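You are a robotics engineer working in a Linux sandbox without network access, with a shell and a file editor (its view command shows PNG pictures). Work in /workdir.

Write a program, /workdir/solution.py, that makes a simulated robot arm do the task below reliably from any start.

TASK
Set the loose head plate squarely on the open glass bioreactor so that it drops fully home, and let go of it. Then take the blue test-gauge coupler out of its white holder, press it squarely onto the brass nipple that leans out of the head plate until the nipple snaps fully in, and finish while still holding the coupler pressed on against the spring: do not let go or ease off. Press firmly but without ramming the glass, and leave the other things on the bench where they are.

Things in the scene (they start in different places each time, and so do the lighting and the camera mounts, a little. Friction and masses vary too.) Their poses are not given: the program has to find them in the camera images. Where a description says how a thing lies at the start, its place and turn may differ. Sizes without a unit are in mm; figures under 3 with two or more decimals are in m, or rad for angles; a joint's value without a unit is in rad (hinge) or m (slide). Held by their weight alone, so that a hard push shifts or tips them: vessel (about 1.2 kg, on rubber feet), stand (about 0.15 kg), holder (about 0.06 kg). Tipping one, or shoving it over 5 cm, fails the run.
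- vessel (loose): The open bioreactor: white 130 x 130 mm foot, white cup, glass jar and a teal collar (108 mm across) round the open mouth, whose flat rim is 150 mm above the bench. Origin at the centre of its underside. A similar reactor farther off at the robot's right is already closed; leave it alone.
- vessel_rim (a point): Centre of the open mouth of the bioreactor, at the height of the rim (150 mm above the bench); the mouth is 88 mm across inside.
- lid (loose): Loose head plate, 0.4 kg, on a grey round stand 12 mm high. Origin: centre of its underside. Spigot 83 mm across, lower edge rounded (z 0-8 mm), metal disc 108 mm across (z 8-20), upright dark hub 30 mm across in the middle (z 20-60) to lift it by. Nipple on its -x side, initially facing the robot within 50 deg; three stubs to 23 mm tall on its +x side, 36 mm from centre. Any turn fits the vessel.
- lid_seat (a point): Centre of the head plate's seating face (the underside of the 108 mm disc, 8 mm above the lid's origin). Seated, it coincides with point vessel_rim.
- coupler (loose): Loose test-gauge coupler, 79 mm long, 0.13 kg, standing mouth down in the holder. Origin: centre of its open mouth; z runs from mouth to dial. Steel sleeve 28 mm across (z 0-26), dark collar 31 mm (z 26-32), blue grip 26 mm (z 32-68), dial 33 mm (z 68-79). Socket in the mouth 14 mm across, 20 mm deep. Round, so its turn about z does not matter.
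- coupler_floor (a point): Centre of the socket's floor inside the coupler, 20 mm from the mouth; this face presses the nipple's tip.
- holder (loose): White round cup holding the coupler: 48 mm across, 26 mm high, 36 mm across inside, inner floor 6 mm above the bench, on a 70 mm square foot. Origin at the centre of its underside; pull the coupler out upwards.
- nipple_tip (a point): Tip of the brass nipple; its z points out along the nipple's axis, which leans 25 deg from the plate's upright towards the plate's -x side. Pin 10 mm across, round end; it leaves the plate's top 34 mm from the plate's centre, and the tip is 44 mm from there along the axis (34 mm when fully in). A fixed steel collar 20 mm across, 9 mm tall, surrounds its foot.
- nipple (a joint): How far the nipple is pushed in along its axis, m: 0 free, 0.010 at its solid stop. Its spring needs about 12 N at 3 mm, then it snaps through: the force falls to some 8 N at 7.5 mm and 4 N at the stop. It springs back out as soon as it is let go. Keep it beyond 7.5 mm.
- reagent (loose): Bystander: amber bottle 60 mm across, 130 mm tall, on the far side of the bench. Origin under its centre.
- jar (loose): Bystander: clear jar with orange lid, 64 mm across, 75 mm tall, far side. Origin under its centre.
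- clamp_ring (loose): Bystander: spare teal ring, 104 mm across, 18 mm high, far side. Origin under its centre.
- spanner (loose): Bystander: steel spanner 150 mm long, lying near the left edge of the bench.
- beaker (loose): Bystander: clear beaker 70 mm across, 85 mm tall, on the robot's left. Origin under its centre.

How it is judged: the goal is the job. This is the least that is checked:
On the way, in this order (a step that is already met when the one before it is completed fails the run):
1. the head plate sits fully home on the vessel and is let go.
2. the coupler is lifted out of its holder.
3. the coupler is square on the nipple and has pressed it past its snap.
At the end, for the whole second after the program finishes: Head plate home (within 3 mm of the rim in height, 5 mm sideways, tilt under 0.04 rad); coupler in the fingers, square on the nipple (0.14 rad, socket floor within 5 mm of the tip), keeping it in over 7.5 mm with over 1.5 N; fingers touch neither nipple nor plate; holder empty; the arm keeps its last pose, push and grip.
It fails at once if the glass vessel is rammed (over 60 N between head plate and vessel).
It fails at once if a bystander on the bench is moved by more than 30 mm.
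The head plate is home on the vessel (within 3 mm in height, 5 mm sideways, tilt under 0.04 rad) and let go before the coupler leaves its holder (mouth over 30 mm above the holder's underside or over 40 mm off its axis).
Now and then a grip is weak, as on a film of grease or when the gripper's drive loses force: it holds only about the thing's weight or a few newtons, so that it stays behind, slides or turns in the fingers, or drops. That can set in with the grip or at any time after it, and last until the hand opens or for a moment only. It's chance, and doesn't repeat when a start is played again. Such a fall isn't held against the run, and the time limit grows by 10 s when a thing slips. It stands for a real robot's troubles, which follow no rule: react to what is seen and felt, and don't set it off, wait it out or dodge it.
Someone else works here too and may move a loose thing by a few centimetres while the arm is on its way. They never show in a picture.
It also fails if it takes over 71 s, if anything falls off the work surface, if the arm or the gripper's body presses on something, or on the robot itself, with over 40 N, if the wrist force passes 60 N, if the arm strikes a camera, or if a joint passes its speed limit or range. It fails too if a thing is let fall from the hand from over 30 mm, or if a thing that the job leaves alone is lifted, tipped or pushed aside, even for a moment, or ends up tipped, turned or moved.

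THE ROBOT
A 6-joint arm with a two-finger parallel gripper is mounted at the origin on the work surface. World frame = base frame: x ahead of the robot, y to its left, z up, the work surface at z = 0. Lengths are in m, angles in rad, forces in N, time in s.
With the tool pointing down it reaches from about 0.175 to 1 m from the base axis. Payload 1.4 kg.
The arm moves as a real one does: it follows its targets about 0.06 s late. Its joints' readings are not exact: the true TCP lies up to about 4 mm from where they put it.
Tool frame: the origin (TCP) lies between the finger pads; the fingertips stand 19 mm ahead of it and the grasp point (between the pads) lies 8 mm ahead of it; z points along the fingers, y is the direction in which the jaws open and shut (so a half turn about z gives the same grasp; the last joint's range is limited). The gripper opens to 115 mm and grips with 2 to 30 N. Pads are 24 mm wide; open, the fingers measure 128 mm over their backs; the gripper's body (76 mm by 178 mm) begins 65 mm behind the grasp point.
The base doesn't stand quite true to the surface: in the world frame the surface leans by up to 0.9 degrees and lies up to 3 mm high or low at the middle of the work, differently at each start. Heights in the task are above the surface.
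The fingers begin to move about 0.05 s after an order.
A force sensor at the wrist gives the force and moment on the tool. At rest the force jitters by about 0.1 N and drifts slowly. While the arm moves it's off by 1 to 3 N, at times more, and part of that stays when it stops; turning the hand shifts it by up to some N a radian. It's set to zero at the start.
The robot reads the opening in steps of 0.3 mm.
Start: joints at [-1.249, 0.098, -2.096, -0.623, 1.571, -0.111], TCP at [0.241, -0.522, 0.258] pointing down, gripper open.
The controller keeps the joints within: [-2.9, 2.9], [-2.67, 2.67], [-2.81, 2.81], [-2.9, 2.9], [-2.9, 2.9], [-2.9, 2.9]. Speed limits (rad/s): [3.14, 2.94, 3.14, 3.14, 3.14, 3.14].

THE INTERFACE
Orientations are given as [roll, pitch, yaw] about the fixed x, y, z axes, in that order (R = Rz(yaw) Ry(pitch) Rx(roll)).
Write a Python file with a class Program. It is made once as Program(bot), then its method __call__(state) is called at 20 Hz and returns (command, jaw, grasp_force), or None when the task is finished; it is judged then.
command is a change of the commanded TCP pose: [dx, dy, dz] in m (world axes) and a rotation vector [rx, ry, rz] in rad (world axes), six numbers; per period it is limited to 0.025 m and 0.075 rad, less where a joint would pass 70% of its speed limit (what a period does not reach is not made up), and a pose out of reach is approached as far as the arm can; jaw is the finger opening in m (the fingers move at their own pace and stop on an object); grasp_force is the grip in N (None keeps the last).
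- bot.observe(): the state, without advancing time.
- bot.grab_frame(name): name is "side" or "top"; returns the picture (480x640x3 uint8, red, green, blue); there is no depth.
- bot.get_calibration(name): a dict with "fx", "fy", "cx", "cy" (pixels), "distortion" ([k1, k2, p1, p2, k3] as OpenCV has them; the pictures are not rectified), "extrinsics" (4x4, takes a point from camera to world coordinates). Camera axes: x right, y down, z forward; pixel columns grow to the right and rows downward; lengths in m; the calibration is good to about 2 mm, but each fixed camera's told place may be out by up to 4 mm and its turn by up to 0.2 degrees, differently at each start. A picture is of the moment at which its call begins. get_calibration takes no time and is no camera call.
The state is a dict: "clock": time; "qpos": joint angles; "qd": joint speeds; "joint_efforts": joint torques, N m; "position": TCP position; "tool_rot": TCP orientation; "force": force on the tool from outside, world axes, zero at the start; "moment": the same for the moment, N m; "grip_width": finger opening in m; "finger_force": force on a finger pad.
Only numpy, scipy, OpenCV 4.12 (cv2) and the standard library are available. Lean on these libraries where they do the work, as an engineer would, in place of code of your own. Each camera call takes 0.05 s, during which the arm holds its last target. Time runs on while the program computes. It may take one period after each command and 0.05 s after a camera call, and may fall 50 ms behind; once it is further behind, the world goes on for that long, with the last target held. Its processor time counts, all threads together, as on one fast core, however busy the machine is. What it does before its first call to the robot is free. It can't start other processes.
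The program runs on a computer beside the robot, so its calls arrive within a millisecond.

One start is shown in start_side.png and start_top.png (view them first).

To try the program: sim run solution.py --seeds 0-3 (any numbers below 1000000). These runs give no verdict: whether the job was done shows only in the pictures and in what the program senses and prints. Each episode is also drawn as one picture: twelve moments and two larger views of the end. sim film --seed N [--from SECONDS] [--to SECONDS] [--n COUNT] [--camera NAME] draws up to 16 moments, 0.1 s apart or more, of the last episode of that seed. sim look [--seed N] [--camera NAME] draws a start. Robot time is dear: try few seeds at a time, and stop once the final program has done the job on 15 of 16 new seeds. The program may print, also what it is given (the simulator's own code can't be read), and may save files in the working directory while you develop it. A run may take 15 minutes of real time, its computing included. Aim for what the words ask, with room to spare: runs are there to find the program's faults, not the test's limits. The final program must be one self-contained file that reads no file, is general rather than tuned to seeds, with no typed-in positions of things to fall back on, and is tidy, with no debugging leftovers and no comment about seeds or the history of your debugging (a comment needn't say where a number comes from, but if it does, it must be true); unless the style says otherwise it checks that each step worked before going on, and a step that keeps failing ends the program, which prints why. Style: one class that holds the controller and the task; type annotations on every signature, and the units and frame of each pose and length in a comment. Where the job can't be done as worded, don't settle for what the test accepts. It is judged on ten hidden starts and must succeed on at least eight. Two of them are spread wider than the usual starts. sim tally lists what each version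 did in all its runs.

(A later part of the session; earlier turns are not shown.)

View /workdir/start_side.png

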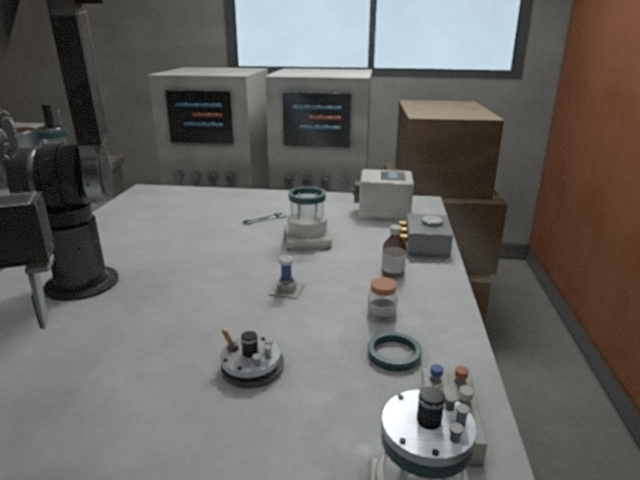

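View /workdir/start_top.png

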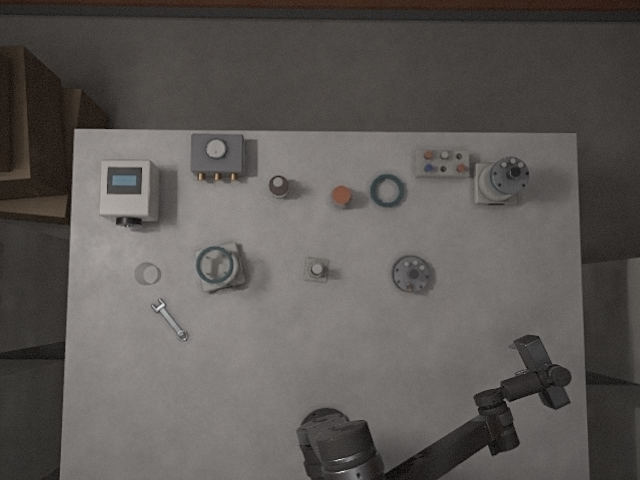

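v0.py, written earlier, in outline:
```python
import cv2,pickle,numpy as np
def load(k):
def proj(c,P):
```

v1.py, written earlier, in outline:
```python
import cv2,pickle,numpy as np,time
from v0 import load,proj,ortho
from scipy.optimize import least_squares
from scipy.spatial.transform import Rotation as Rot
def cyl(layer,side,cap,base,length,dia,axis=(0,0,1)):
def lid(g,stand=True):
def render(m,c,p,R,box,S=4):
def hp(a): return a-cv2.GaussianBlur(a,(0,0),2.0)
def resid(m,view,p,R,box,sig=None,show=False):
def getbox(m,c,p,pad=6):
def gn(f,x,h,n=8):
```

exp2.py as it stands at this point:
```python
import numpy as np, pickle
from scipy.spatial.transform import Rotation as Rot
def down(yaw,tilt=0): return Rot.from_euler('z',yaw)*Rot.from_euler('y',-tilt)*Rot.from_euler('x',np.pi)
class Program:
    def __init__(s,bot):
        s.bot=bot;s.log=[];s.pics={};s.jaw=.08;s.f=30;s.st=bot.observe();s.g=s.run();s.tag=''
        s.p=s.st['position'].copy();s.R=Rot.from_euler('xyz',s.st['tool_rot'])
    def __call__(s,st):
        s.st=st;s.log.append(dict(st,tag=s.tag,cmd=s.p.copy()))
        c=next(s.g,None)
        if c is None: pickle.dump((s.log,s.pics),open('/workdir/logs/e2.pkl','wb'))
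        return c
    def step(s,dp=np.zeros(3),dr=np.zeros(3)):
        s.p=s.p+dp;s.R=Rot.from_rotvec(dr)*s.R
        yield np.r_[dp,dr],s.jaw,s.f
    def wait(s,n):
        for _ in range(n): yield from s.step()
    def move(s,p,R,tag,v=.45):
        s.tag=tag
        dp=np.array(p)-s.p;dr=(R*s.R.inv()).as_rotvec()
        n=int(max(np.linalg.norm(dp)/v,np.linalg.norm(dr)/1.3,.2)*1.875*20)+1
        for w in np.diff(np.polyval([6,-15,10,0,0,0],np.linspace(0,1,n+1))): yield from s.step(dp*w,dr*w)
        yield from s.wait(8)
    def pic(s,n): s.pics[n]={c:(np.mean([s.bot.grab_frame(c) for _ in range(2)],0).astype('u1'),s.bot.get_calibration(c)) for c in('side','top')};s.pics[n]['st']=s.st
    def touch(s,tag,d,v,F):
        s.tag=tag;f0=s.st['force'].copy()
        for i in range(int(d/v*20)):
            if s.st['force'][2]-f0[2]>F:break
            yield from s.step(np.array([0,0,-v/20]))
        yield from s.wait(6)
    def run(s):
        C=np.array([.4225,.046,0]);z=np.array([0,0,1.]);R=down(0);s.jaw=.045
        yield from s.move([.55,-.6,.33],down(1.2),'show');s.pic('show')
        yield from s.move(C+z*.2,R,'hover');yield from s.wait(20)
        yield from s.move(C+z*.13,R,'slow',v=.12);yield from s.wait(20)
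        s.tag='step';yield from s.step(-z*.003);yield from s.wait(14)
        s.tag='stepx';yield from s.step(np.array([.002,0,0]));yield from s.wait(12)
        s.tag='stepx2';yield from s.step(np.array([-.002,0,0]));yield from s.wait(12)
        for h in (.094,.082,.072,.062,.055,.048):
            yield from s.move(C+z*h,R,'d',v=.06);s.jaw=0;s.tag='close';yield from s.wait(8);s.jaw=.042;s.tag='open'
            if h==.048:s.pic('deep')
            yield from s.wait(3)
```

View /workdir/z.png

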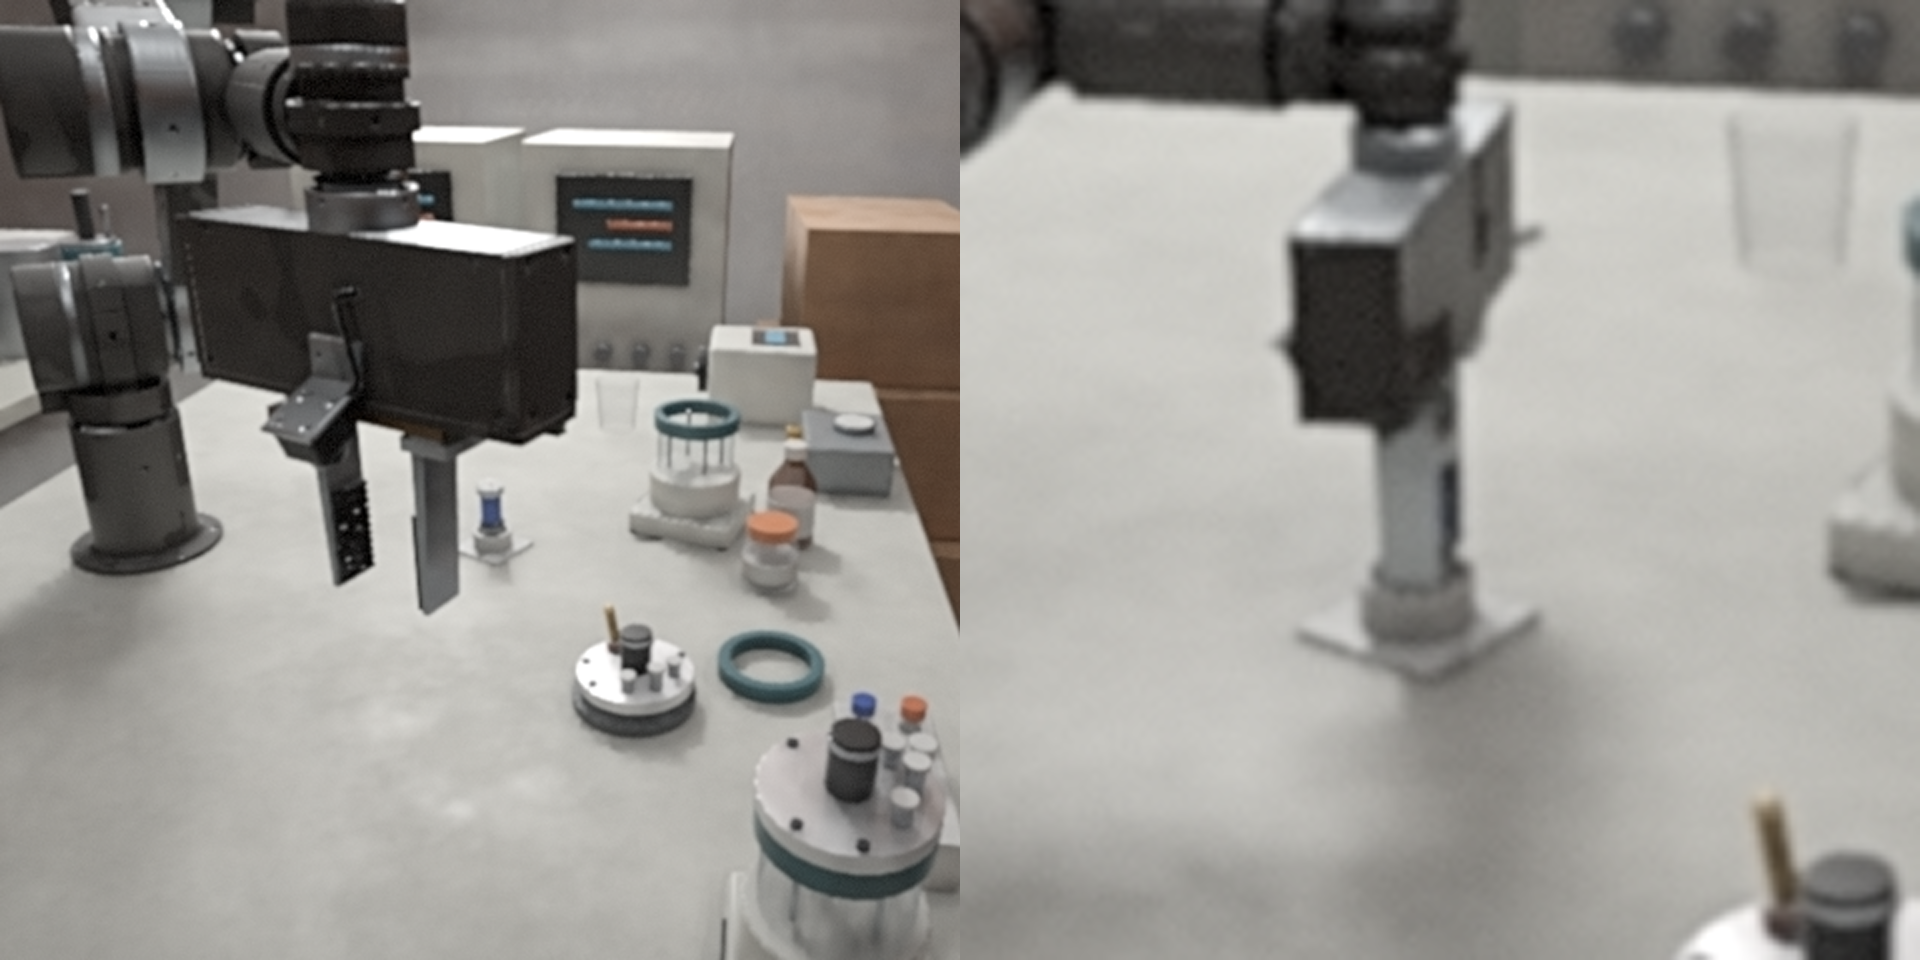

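```bash
cd /workdir; python3 - <<'E'
s=open('exp2.py').read()
s=s[:s.index("    def run(s):")].replace("'/workdir/logs/e2.pkl'","f'/workdir/logs/g{len(__import__(\"glob\").glob(\"/workdir/logs/g*\"))}.pkl'")
s+='''    def run(s):
        for i,(x,y,zz) in enumerate([(.45,-.25,.27),(.34,0,.27),(.47,.22,.27)]):
            yield from s.move([x,y,zz],down(np.arctan2(y,x)),'m',v=.55);s.pic(i)
        yield from s.move([.47,.22,.27],down(np.arctan2(y,x)-1.2),'m');s.pic(3)
'''
open('exp3.py','w').write(s)
E
for s in 0 4 8; do sim run exp3.py --seeds $s; done; python3 -c "
import pickle,numpy as np,cv2
from v0 import proj
rows=[];rs=[]
for g in range(3):
  L,P=pickle.load(open(f'logs/g{g}.pkl','rb'));T=[];S=[]
  for i in range(4):
   for n,o,h in(('top',T,50),('side',S,80)):
    im,c=P[i][n];uv=proj(c,P[i]['st']['position']+[0,0,.11 if n=='top' else .06])
    o.append(cv2.resize(cv2.getRectSubPix(im,(2*h,2*h),tuple(uv)),(400,400),interpolation=2))
  rows.append(np.hstack(T));rs.append(np.hstack(S))
cv2.imwrite('z.png',(np.vstack(rows)[...,::-1]*1.6).clip(0,255).astype('u1'));cv2.imwrite('z2.png',np.vstack(rs)[...,::-1])
"
```

View /workdir/z.png

View /workdir/z2.png

```text
seed 0: ran (8.5 s)
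  peaks (forces smoothed over 0.04 s; joint_speed as a share of its limit): {'wrist_N': 1.53, 'joint_speed': 0.41}
seed 0 drawn, picture: /workdir/pics/film_15_0.png
1 run
seed 4: ran (8.62 s, 0.12 s of it while the program computed)
  peaks (forces smoothed over 0.04 s; joint_speed as a share of its limit): {'wrist_N': 1.53, 'joint_speed': 0.41}
seed 4 drawn, picture: /workdir/pics/film_16_4.png
1 run
seed 8: ran (8.5 s)
  peaks (forces smoothed over 0.04 s; joint_speed as a share of its limit): {'wrist_N': 1.54, 'joint_speed': 0.41}
seed 8 drawn, picture: /workdir/pics/film_17_8.png
1 run
```

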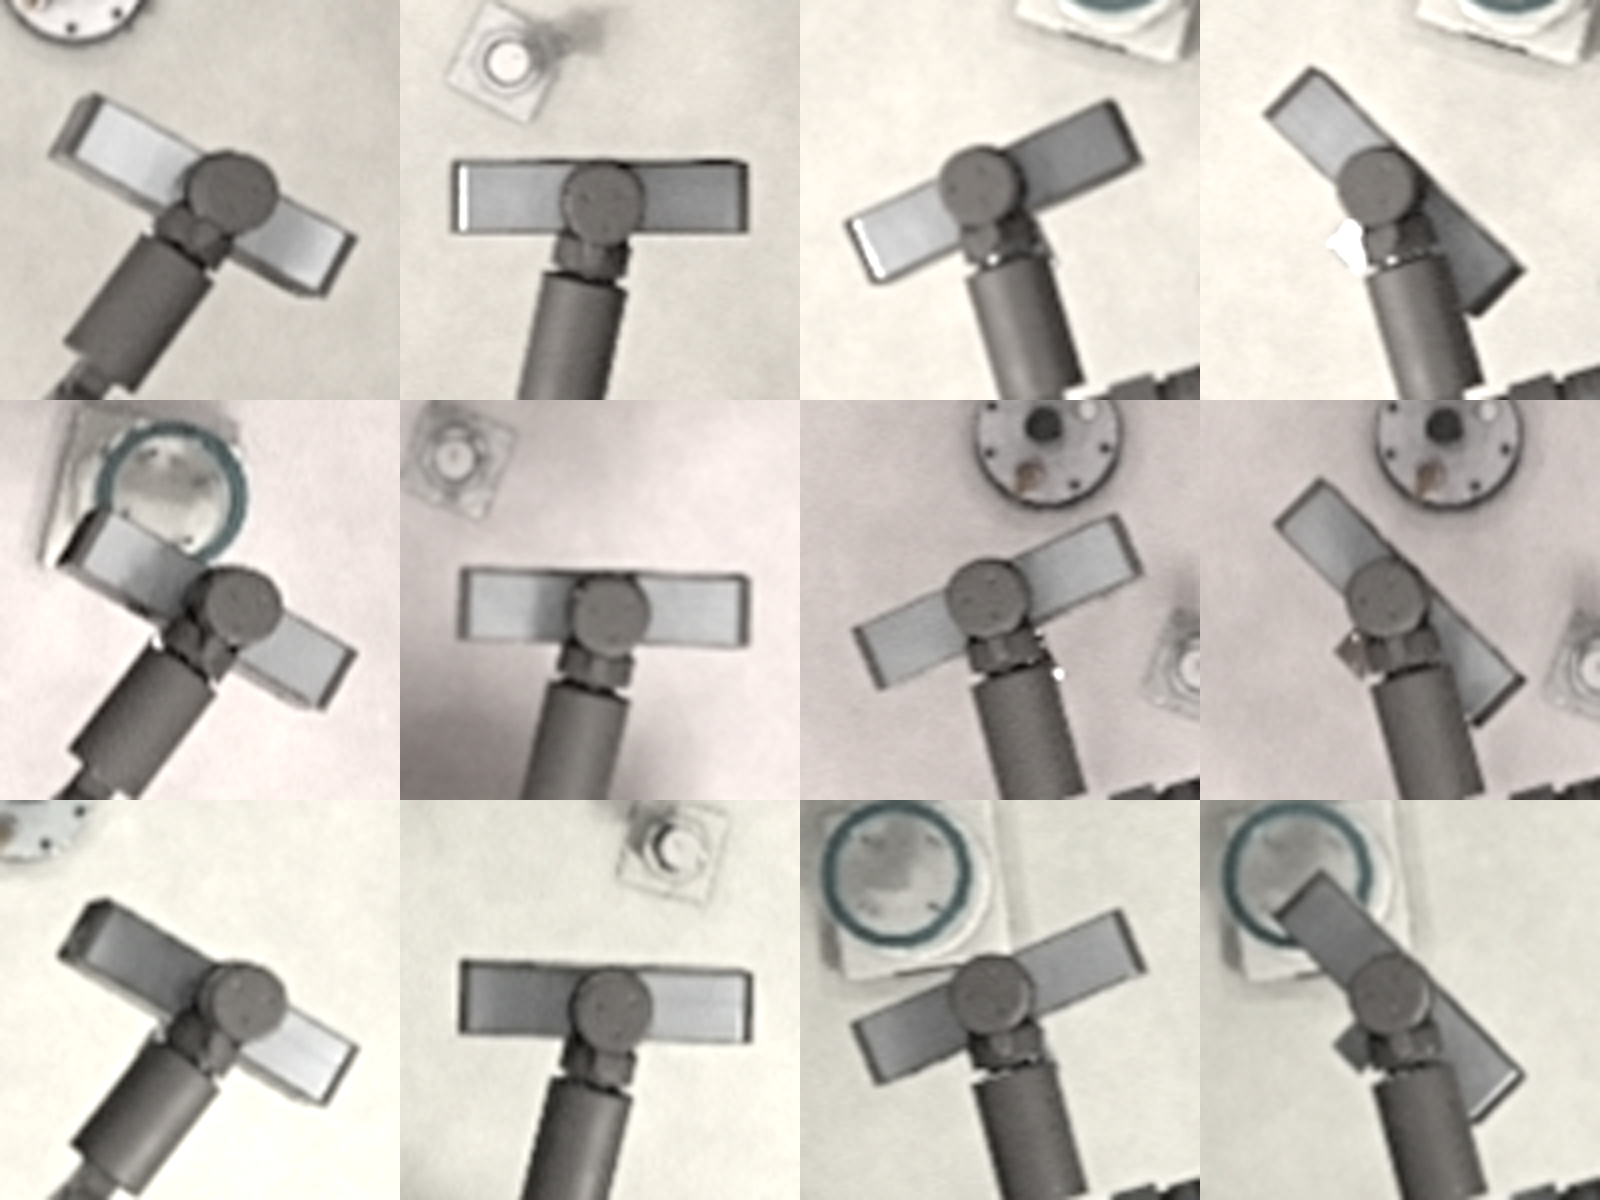

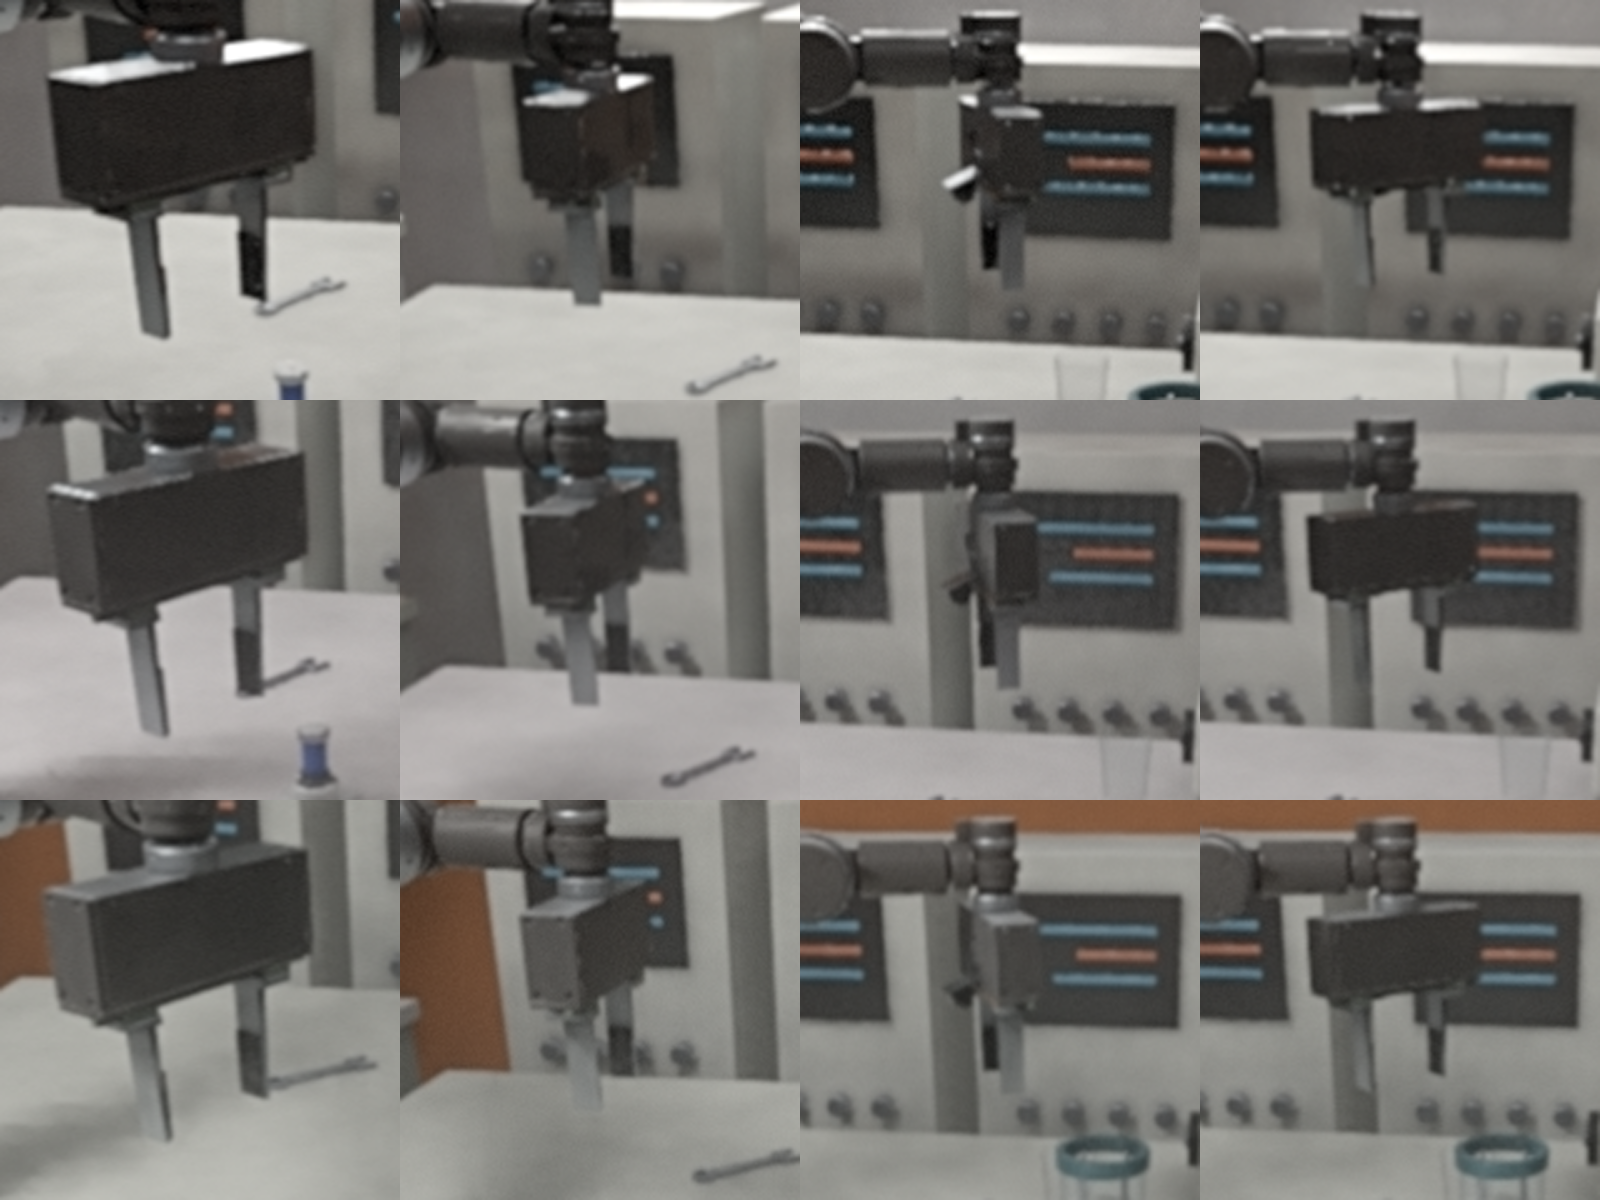

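```bash
cd /workdir; cat > percep.py <<'E'
from __future__ import annotations

from typing import Any, Generator, Sequence

import cv2
import numpy as np
from scipy import ndimage
from scipy.optimize import least_squares
from scipy.spatial.transform import Rotation

Array = np.ndarray
View = tuple[Array, dict]
Prism = tuple[int, int, int, Array]
Model = list[Prism]
X, Y, Z = np.eye(3)
LEAN = np.radians(25.0)
NIPPLE_AXIS = np.array([-np.sin(LEAN), 0.0, np.cos(LEAN)])
BENCH = ((0.20, 0.85), (-0.48, 0.52))
IGNORE = 255

class Program:
    @staticmethod
    def _cylinder(layer, side, cap, base, length, diameter, axis=Z):
        angle = np.linspace(0.0, 2.0 * np.pi, 32, endpoint=False)[:, None]
        ring = np.add(base, (diameter / 2 - 0.2) * (np.cos(angle) * Y + np.sin(angle) * np.cross(Y, axis)))
        return layer, side, cap, np.stack([ring, ring + length * axis]) / 1000.0

    @staticmethod
    def _box(layer, side, cap, low, high):
        ring = np.repeat([[low[0], low[1], low[2]], [high[0], low[1], low[2]],
                          [high[0], high[1], low[2]], [low[0], high[1], low[2]]], 8, axis=0)
        return layer, side, cap, np.stack([ring, ring + (high[2] - low[2]) * Z]) / 1000.0

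    def _lid_model(self, seated):
        cyl = self._cylinder
        foot = np.array([-34.0, 0.0, 20.0])
        model = [cyl(0, 1, 1, (0, 0, -8), 16, 108)] if seated else [cyl(0, 1, 2, (0, 0, -12), 12, 116)]
        model += [cyl(1, 3, 4, (0, 0, 8), 12, 108),
                  cyl(3, 5, 5, (0, 0, 20), 32, 30), cyl(3, 6, 6, (0, 0, 52), 3.5, 30), cyl(3, 5, 7, (0, 0, 55.5), 4.5, 30),
                  cyl(2, 8, 8, foot, 9, 20, NIPPLE_AXIS), cyl(3, 9, 9, foot + 9 * NIPPLE_AXIS, 33, 10, NIPPLE_AXIS)]
        model += [cyl(2, 10, 10, (47 * np.cos(a), 47 * np.sin(a), 20), 3, 7.5) for a in (-2.3, -1.5, 1.5, 2.3)]
        model += [cyl(3, 11, 12, (36 * np.cos(a), 36 * np.sin(a), 20), h, 14) for a, h in ((-0.75, 17), (0, 23), (0.75, 17))]
        return model

    def _collar_model(self, h=16):
        cyl = self._cylinder
        return [cyl(0, 1, 2, (0, 0, -h), h, 108), cyl(1, -3, 4, (0, 0, -h), h, 88)]

    def _coupler_model(self, g=(29.,)):
        cyl = self._cylinder
        return [cyl(0, 1, 2, (0, 0, -2), 22, 48), cyl(1, 3, 3, (0, 0, 19), 1, 36), cyl(2, 4, 4, (0, 0, 20), 6, 28), cyl(3, 5, 5, (0, 0, 26), 6, 31),
                cyl(4, 6, 6, (0, 0, 32), 36, 26), cyl(5, 7, 8, (0, 0, 68), 11, 33), cyl(6, 9, 9, (0, 0, 78), 1, g[0])]

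    def _gripper_model(self, g=(44,178,57,125,6,48,200,0,0)):
        w,l,z0,z1,e,d,zc,ox,oc=g;w/=2;l/=2
        box=self._box
        return [box(0,1,2,(ox-w,-l,z0),(ox+w,l,z1)),box(1,3,3,(ox-w+1,-l+e,z1-.1),(ox+w-1,0,z1)),box(1,4,4,(ox-w+1,0,z1-.1),(ox+w-1,l-e,z1)),
                self._cylinder(2,5,6,(oc,0,z1),zc-z1,d), box(3,IGNORE,IGNORE,(-120,-42,z1),(-5,42,zc))]

    @staticmethod
    def _project(cal, points):
        pose = cal["extrinsics"]
        local = (points - pose[:3, 3]) @ pose[:3, :3]
        ray = local[..., :2] / local[..., 2:]
        ray = ray * (1 + cal["distortion"][0] * (ray ** 2).sum(-1, keepdims=True))
        return ray * [cal["fx"], cal["fy"]] + [cal["cx"], cal["cy"]]

    def _draw(self, model, cal, origin, turn, corner, size):
        points = np.array([prism[3] for prism in model]) @ turn.as_matrix().T + origin
        pixels = np.round(((self._project(cal, points) - corner + 0.5) * 4 - 0.5) * 16).astype(np.int32)
        distance = np.linalg.norm(points[:, 0, :, :2].mean(1) - cal["extrinsics"][:2, 3], axis=1).round(4)
        labels = np.zeros((size[1] * 4, size[0] * 4), np.uint8)
        for i in sorted(range(len(model)), key=lambda i: (model[i][0], -distance[i])):
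            _, side, cap, _ = model[i]
            if side < 0:
                cv2.fillConvexPoly(labels, pixels[i, 1], -side, shift=4)
                area, through = cv2.intersectConvexConvex(*pixels[i].astype(np.float32))
                if area > 0:
                    cv2.fillConvexPoly(labels, through.astype(np.int32), cap, shift=4)
            else:
                cv2.fillConvexPoly(labels, cv2.convexHull(pixels[i].reshape(-1, 2)), side, shift=4)
                cv2.fillConvexPoly(labels, pixels[i, 1], cap, shift=4)
        return labels

    @staticmethod
    def _edges(image, blur):
        return cv2.GaussianBlur(image, (0, 0), blur) - cv2.GaussianBlur(image, (0, 0), np.hypot(blur, 2.0))

    def _matcher(self, view, model, origin, turn, margin=5, blur=.9):
        image, cal = view
        points = np.array([p[3] for p in model if p[1] != IGNORE]).reshape(-1, 3)
        pixels = self._project(cal, turn.apply(points) + origin)
        corner = np.floor(pixels.min(0) - margin).astype(int)
        size = np.ceil(pixels.max(0) + margin).astype(int) - corner
        labels = self._draw(model, cal, origin, turn, corner, size)[2::4, 2::4]
        keep = (ndimage.binary_dilation(labels > 0, iterations=margin - 1) & (labels != IGNORE)).ravel()
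        patch = cv2.getRectSubPix(image, tuple(size), tuple(corner + (size - 1) / 2))
        seen = self._edges(patch, 0.5).reshape(-1, 3)[keep]
        seen /= np.linalg.norm(seen) + 1e-9
        solid = [p for p in model if p[1] != IGNORE]
        count = 1 + max(max(abs(p[1]), p[2]) for p in solid)
        cell = count * np.arange(size.prod()).reshape(size[::-1]).repeat(4, 0).repeat(4, 1)

        def residual(origin, turn, m=solid, show=False):
            labels = self._draw(m, cal, origin, turn, corner, size)
            cover = np.bincount((cell + labels).ravel(), minlength=count * size.prod()).astype(np.float32)
            parts = self._edges(cover.reshape(size[1], size[0], count), blur).reshape(-1, count)[keep, 1:]
            colours = np.linalg.solve(parts.T @ parts + np.eye(count - 1, dtype=np.float32), parts.T @ seen)
            if show:
                o=[]
                for a in (seen,parts@colours,seen-parts@colours):
                    t=np.zeros((size.prod(),3));t[keep]=a;o.append(t.reshape(size[1],size[0],3))
                return np.hstack(o)/seen.std()*35+128
            return (seen - parts @ colours).ravel().astype(float)
        return residual
E
cat > t1.py <<'E'
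import sys,pickle,numpy as np,cv2,time
from percep import *
from v1 import gn
from v0 import load
G=float(sys.argv[1]);P=Program();Rz=lambda a:Rotation.from_euler('z',a)
lin=lambda v:(((v[0]/255.)**G).astype('f4'),v[1])
S=[]
for g in range(3):
  L,Q=pickle.load(open(f'logs/g{g}.pkl','rb'))
  for i in range(3):
    st=Q[i]['st'];S.append((lin(Q[i]['top']),st['position'],Rotation.from_euler('xyz',st['tool_rot'])*Rotation.from_euler('x',np.pi),lin(Q[i]['side'])))
g=np.array([44,178,57,125,6,48,200,0,0.]);off=np.zeros((9,2))
for it in range(4):
  M=[]
  for k,(v,p,R,_) in enumerate(S):
    m=P._gripper_model(g)
    if it==0:
      f=P._matcher(v,m,p,R,9);c=[(a,b) for a in np.arange(-.012,.013,.003) for b in np.arange(-.012,.013,.003)]
      off[k]=min(c,key=lambda o:(f(p+np.r_[o,0],R)**2).sum())
    f=P._matcher(v,m,p+np.r_[off[k],0],R);M.append(f)
    off[k],s=gn(lambda o:f(p+np.r_[o,0],R),off[k],[.0007]*2,4)
    if it==3:print(k,(off[k]*1e3).round(1),round(s,2))
  g0=g.copy()
  def F(x):
    m=P._gripper_model(x[:9])[:-1];return np.concatenate([M[k](S[k][1]+np.r_[off[k]+x[9+2*k:11+2*k],0],S[k][2],m) for k in range(9)]+[(x[[2,3,7]]-[57,125,0])*[.03,.03,1]])
  x,s=gn(F,np.r_[g,np.zeros(18)],np.r_[.7,.7,4,4,.7,.7,4,.7,.7,np.ones(18)*.0007],3);g=x[:9];off+=x[9:].reshape(9,2);print(g.round(1),s)
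T=[cv2.resize(M[k](S[k][1]+np.r_[off[k],0],S[k][2],show=True),(660,200)) for k in range(9)]
cv2.imwrite('z.png',np.vstack([np.hstack(T[i:i+3]) for i in(0,3,6)]).clip(0,255).astype('u1'))
E
export OMP_NUM_THREADS=1; for g in 2.2 1; do python3 t1.py $g; done
```

View /workdir/z.png

```text
[ 41.8 179.8  55.7 128.7   6.   48.8 203.7   0.    0.5] -1.0480553421889018
[ 42.  180.   55.8 127.3   6.1  49.1 202.3  -0.    0.3] -0.9903312126758883
[4.200e+01 1.800e+02 5.550e+01 1.275e+02 6.100e+00 4.930e+01 2.024e+02
 0.000e+00 2.000e-01] -1.0015325192916178
0 [ 3.1 -3.2] 0.76
1 [1.4 1.7] 0.64
2 [5.4 4.1] 0.67
3 [-4.5 -5.2] 0.69
4 [-5.6 -1.7] 0.81
5 [-0.8 -0.1] 0.85
6 [-0.6 -7.1] 0.86
7 [-2.1 -2.9] 0.88
8 [ 2.4 -0.2] 0.84
[ 4.200e+01  1.800e+02  5.540e+01  1.272e+02  6.000e+00  4.930e+01
  2.017e+02 -0.000e+00  2.000e-01] -1.0129701458139055
[ 41.8 179.1  56.3 126.    5.   47.4 203.8  -0.    0.8] -0.9463794015411937
[ 41.6 179.1  56.5 126.8   5.3  47.8 203.5  -0.    0.7] -0.86127927214809
[ 41.6 179.3  55.7 125.8   5.4  47.9 202.3  -0.    0.6] -0.8530510520519659
0 [ 2.8 -3.3] 0.77
1 [1.4 1.4] 0.72
2 [5.5 4. ] 0.76
3 [-4.3 -5.5] 0.67
4 [-5.6 -1.8] 0.8
5 [-0.7 -0. ] 0.85
6 [-0.6 -7.4] 0.83
7 [-2.2 -3.1] 0.88
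8 [ 2.2 -0.2] 0.85
[ 41.6 179.1  56.3 126.7   5.2  48.  203.6  -0.    0.6] -0.8474742765527707
```

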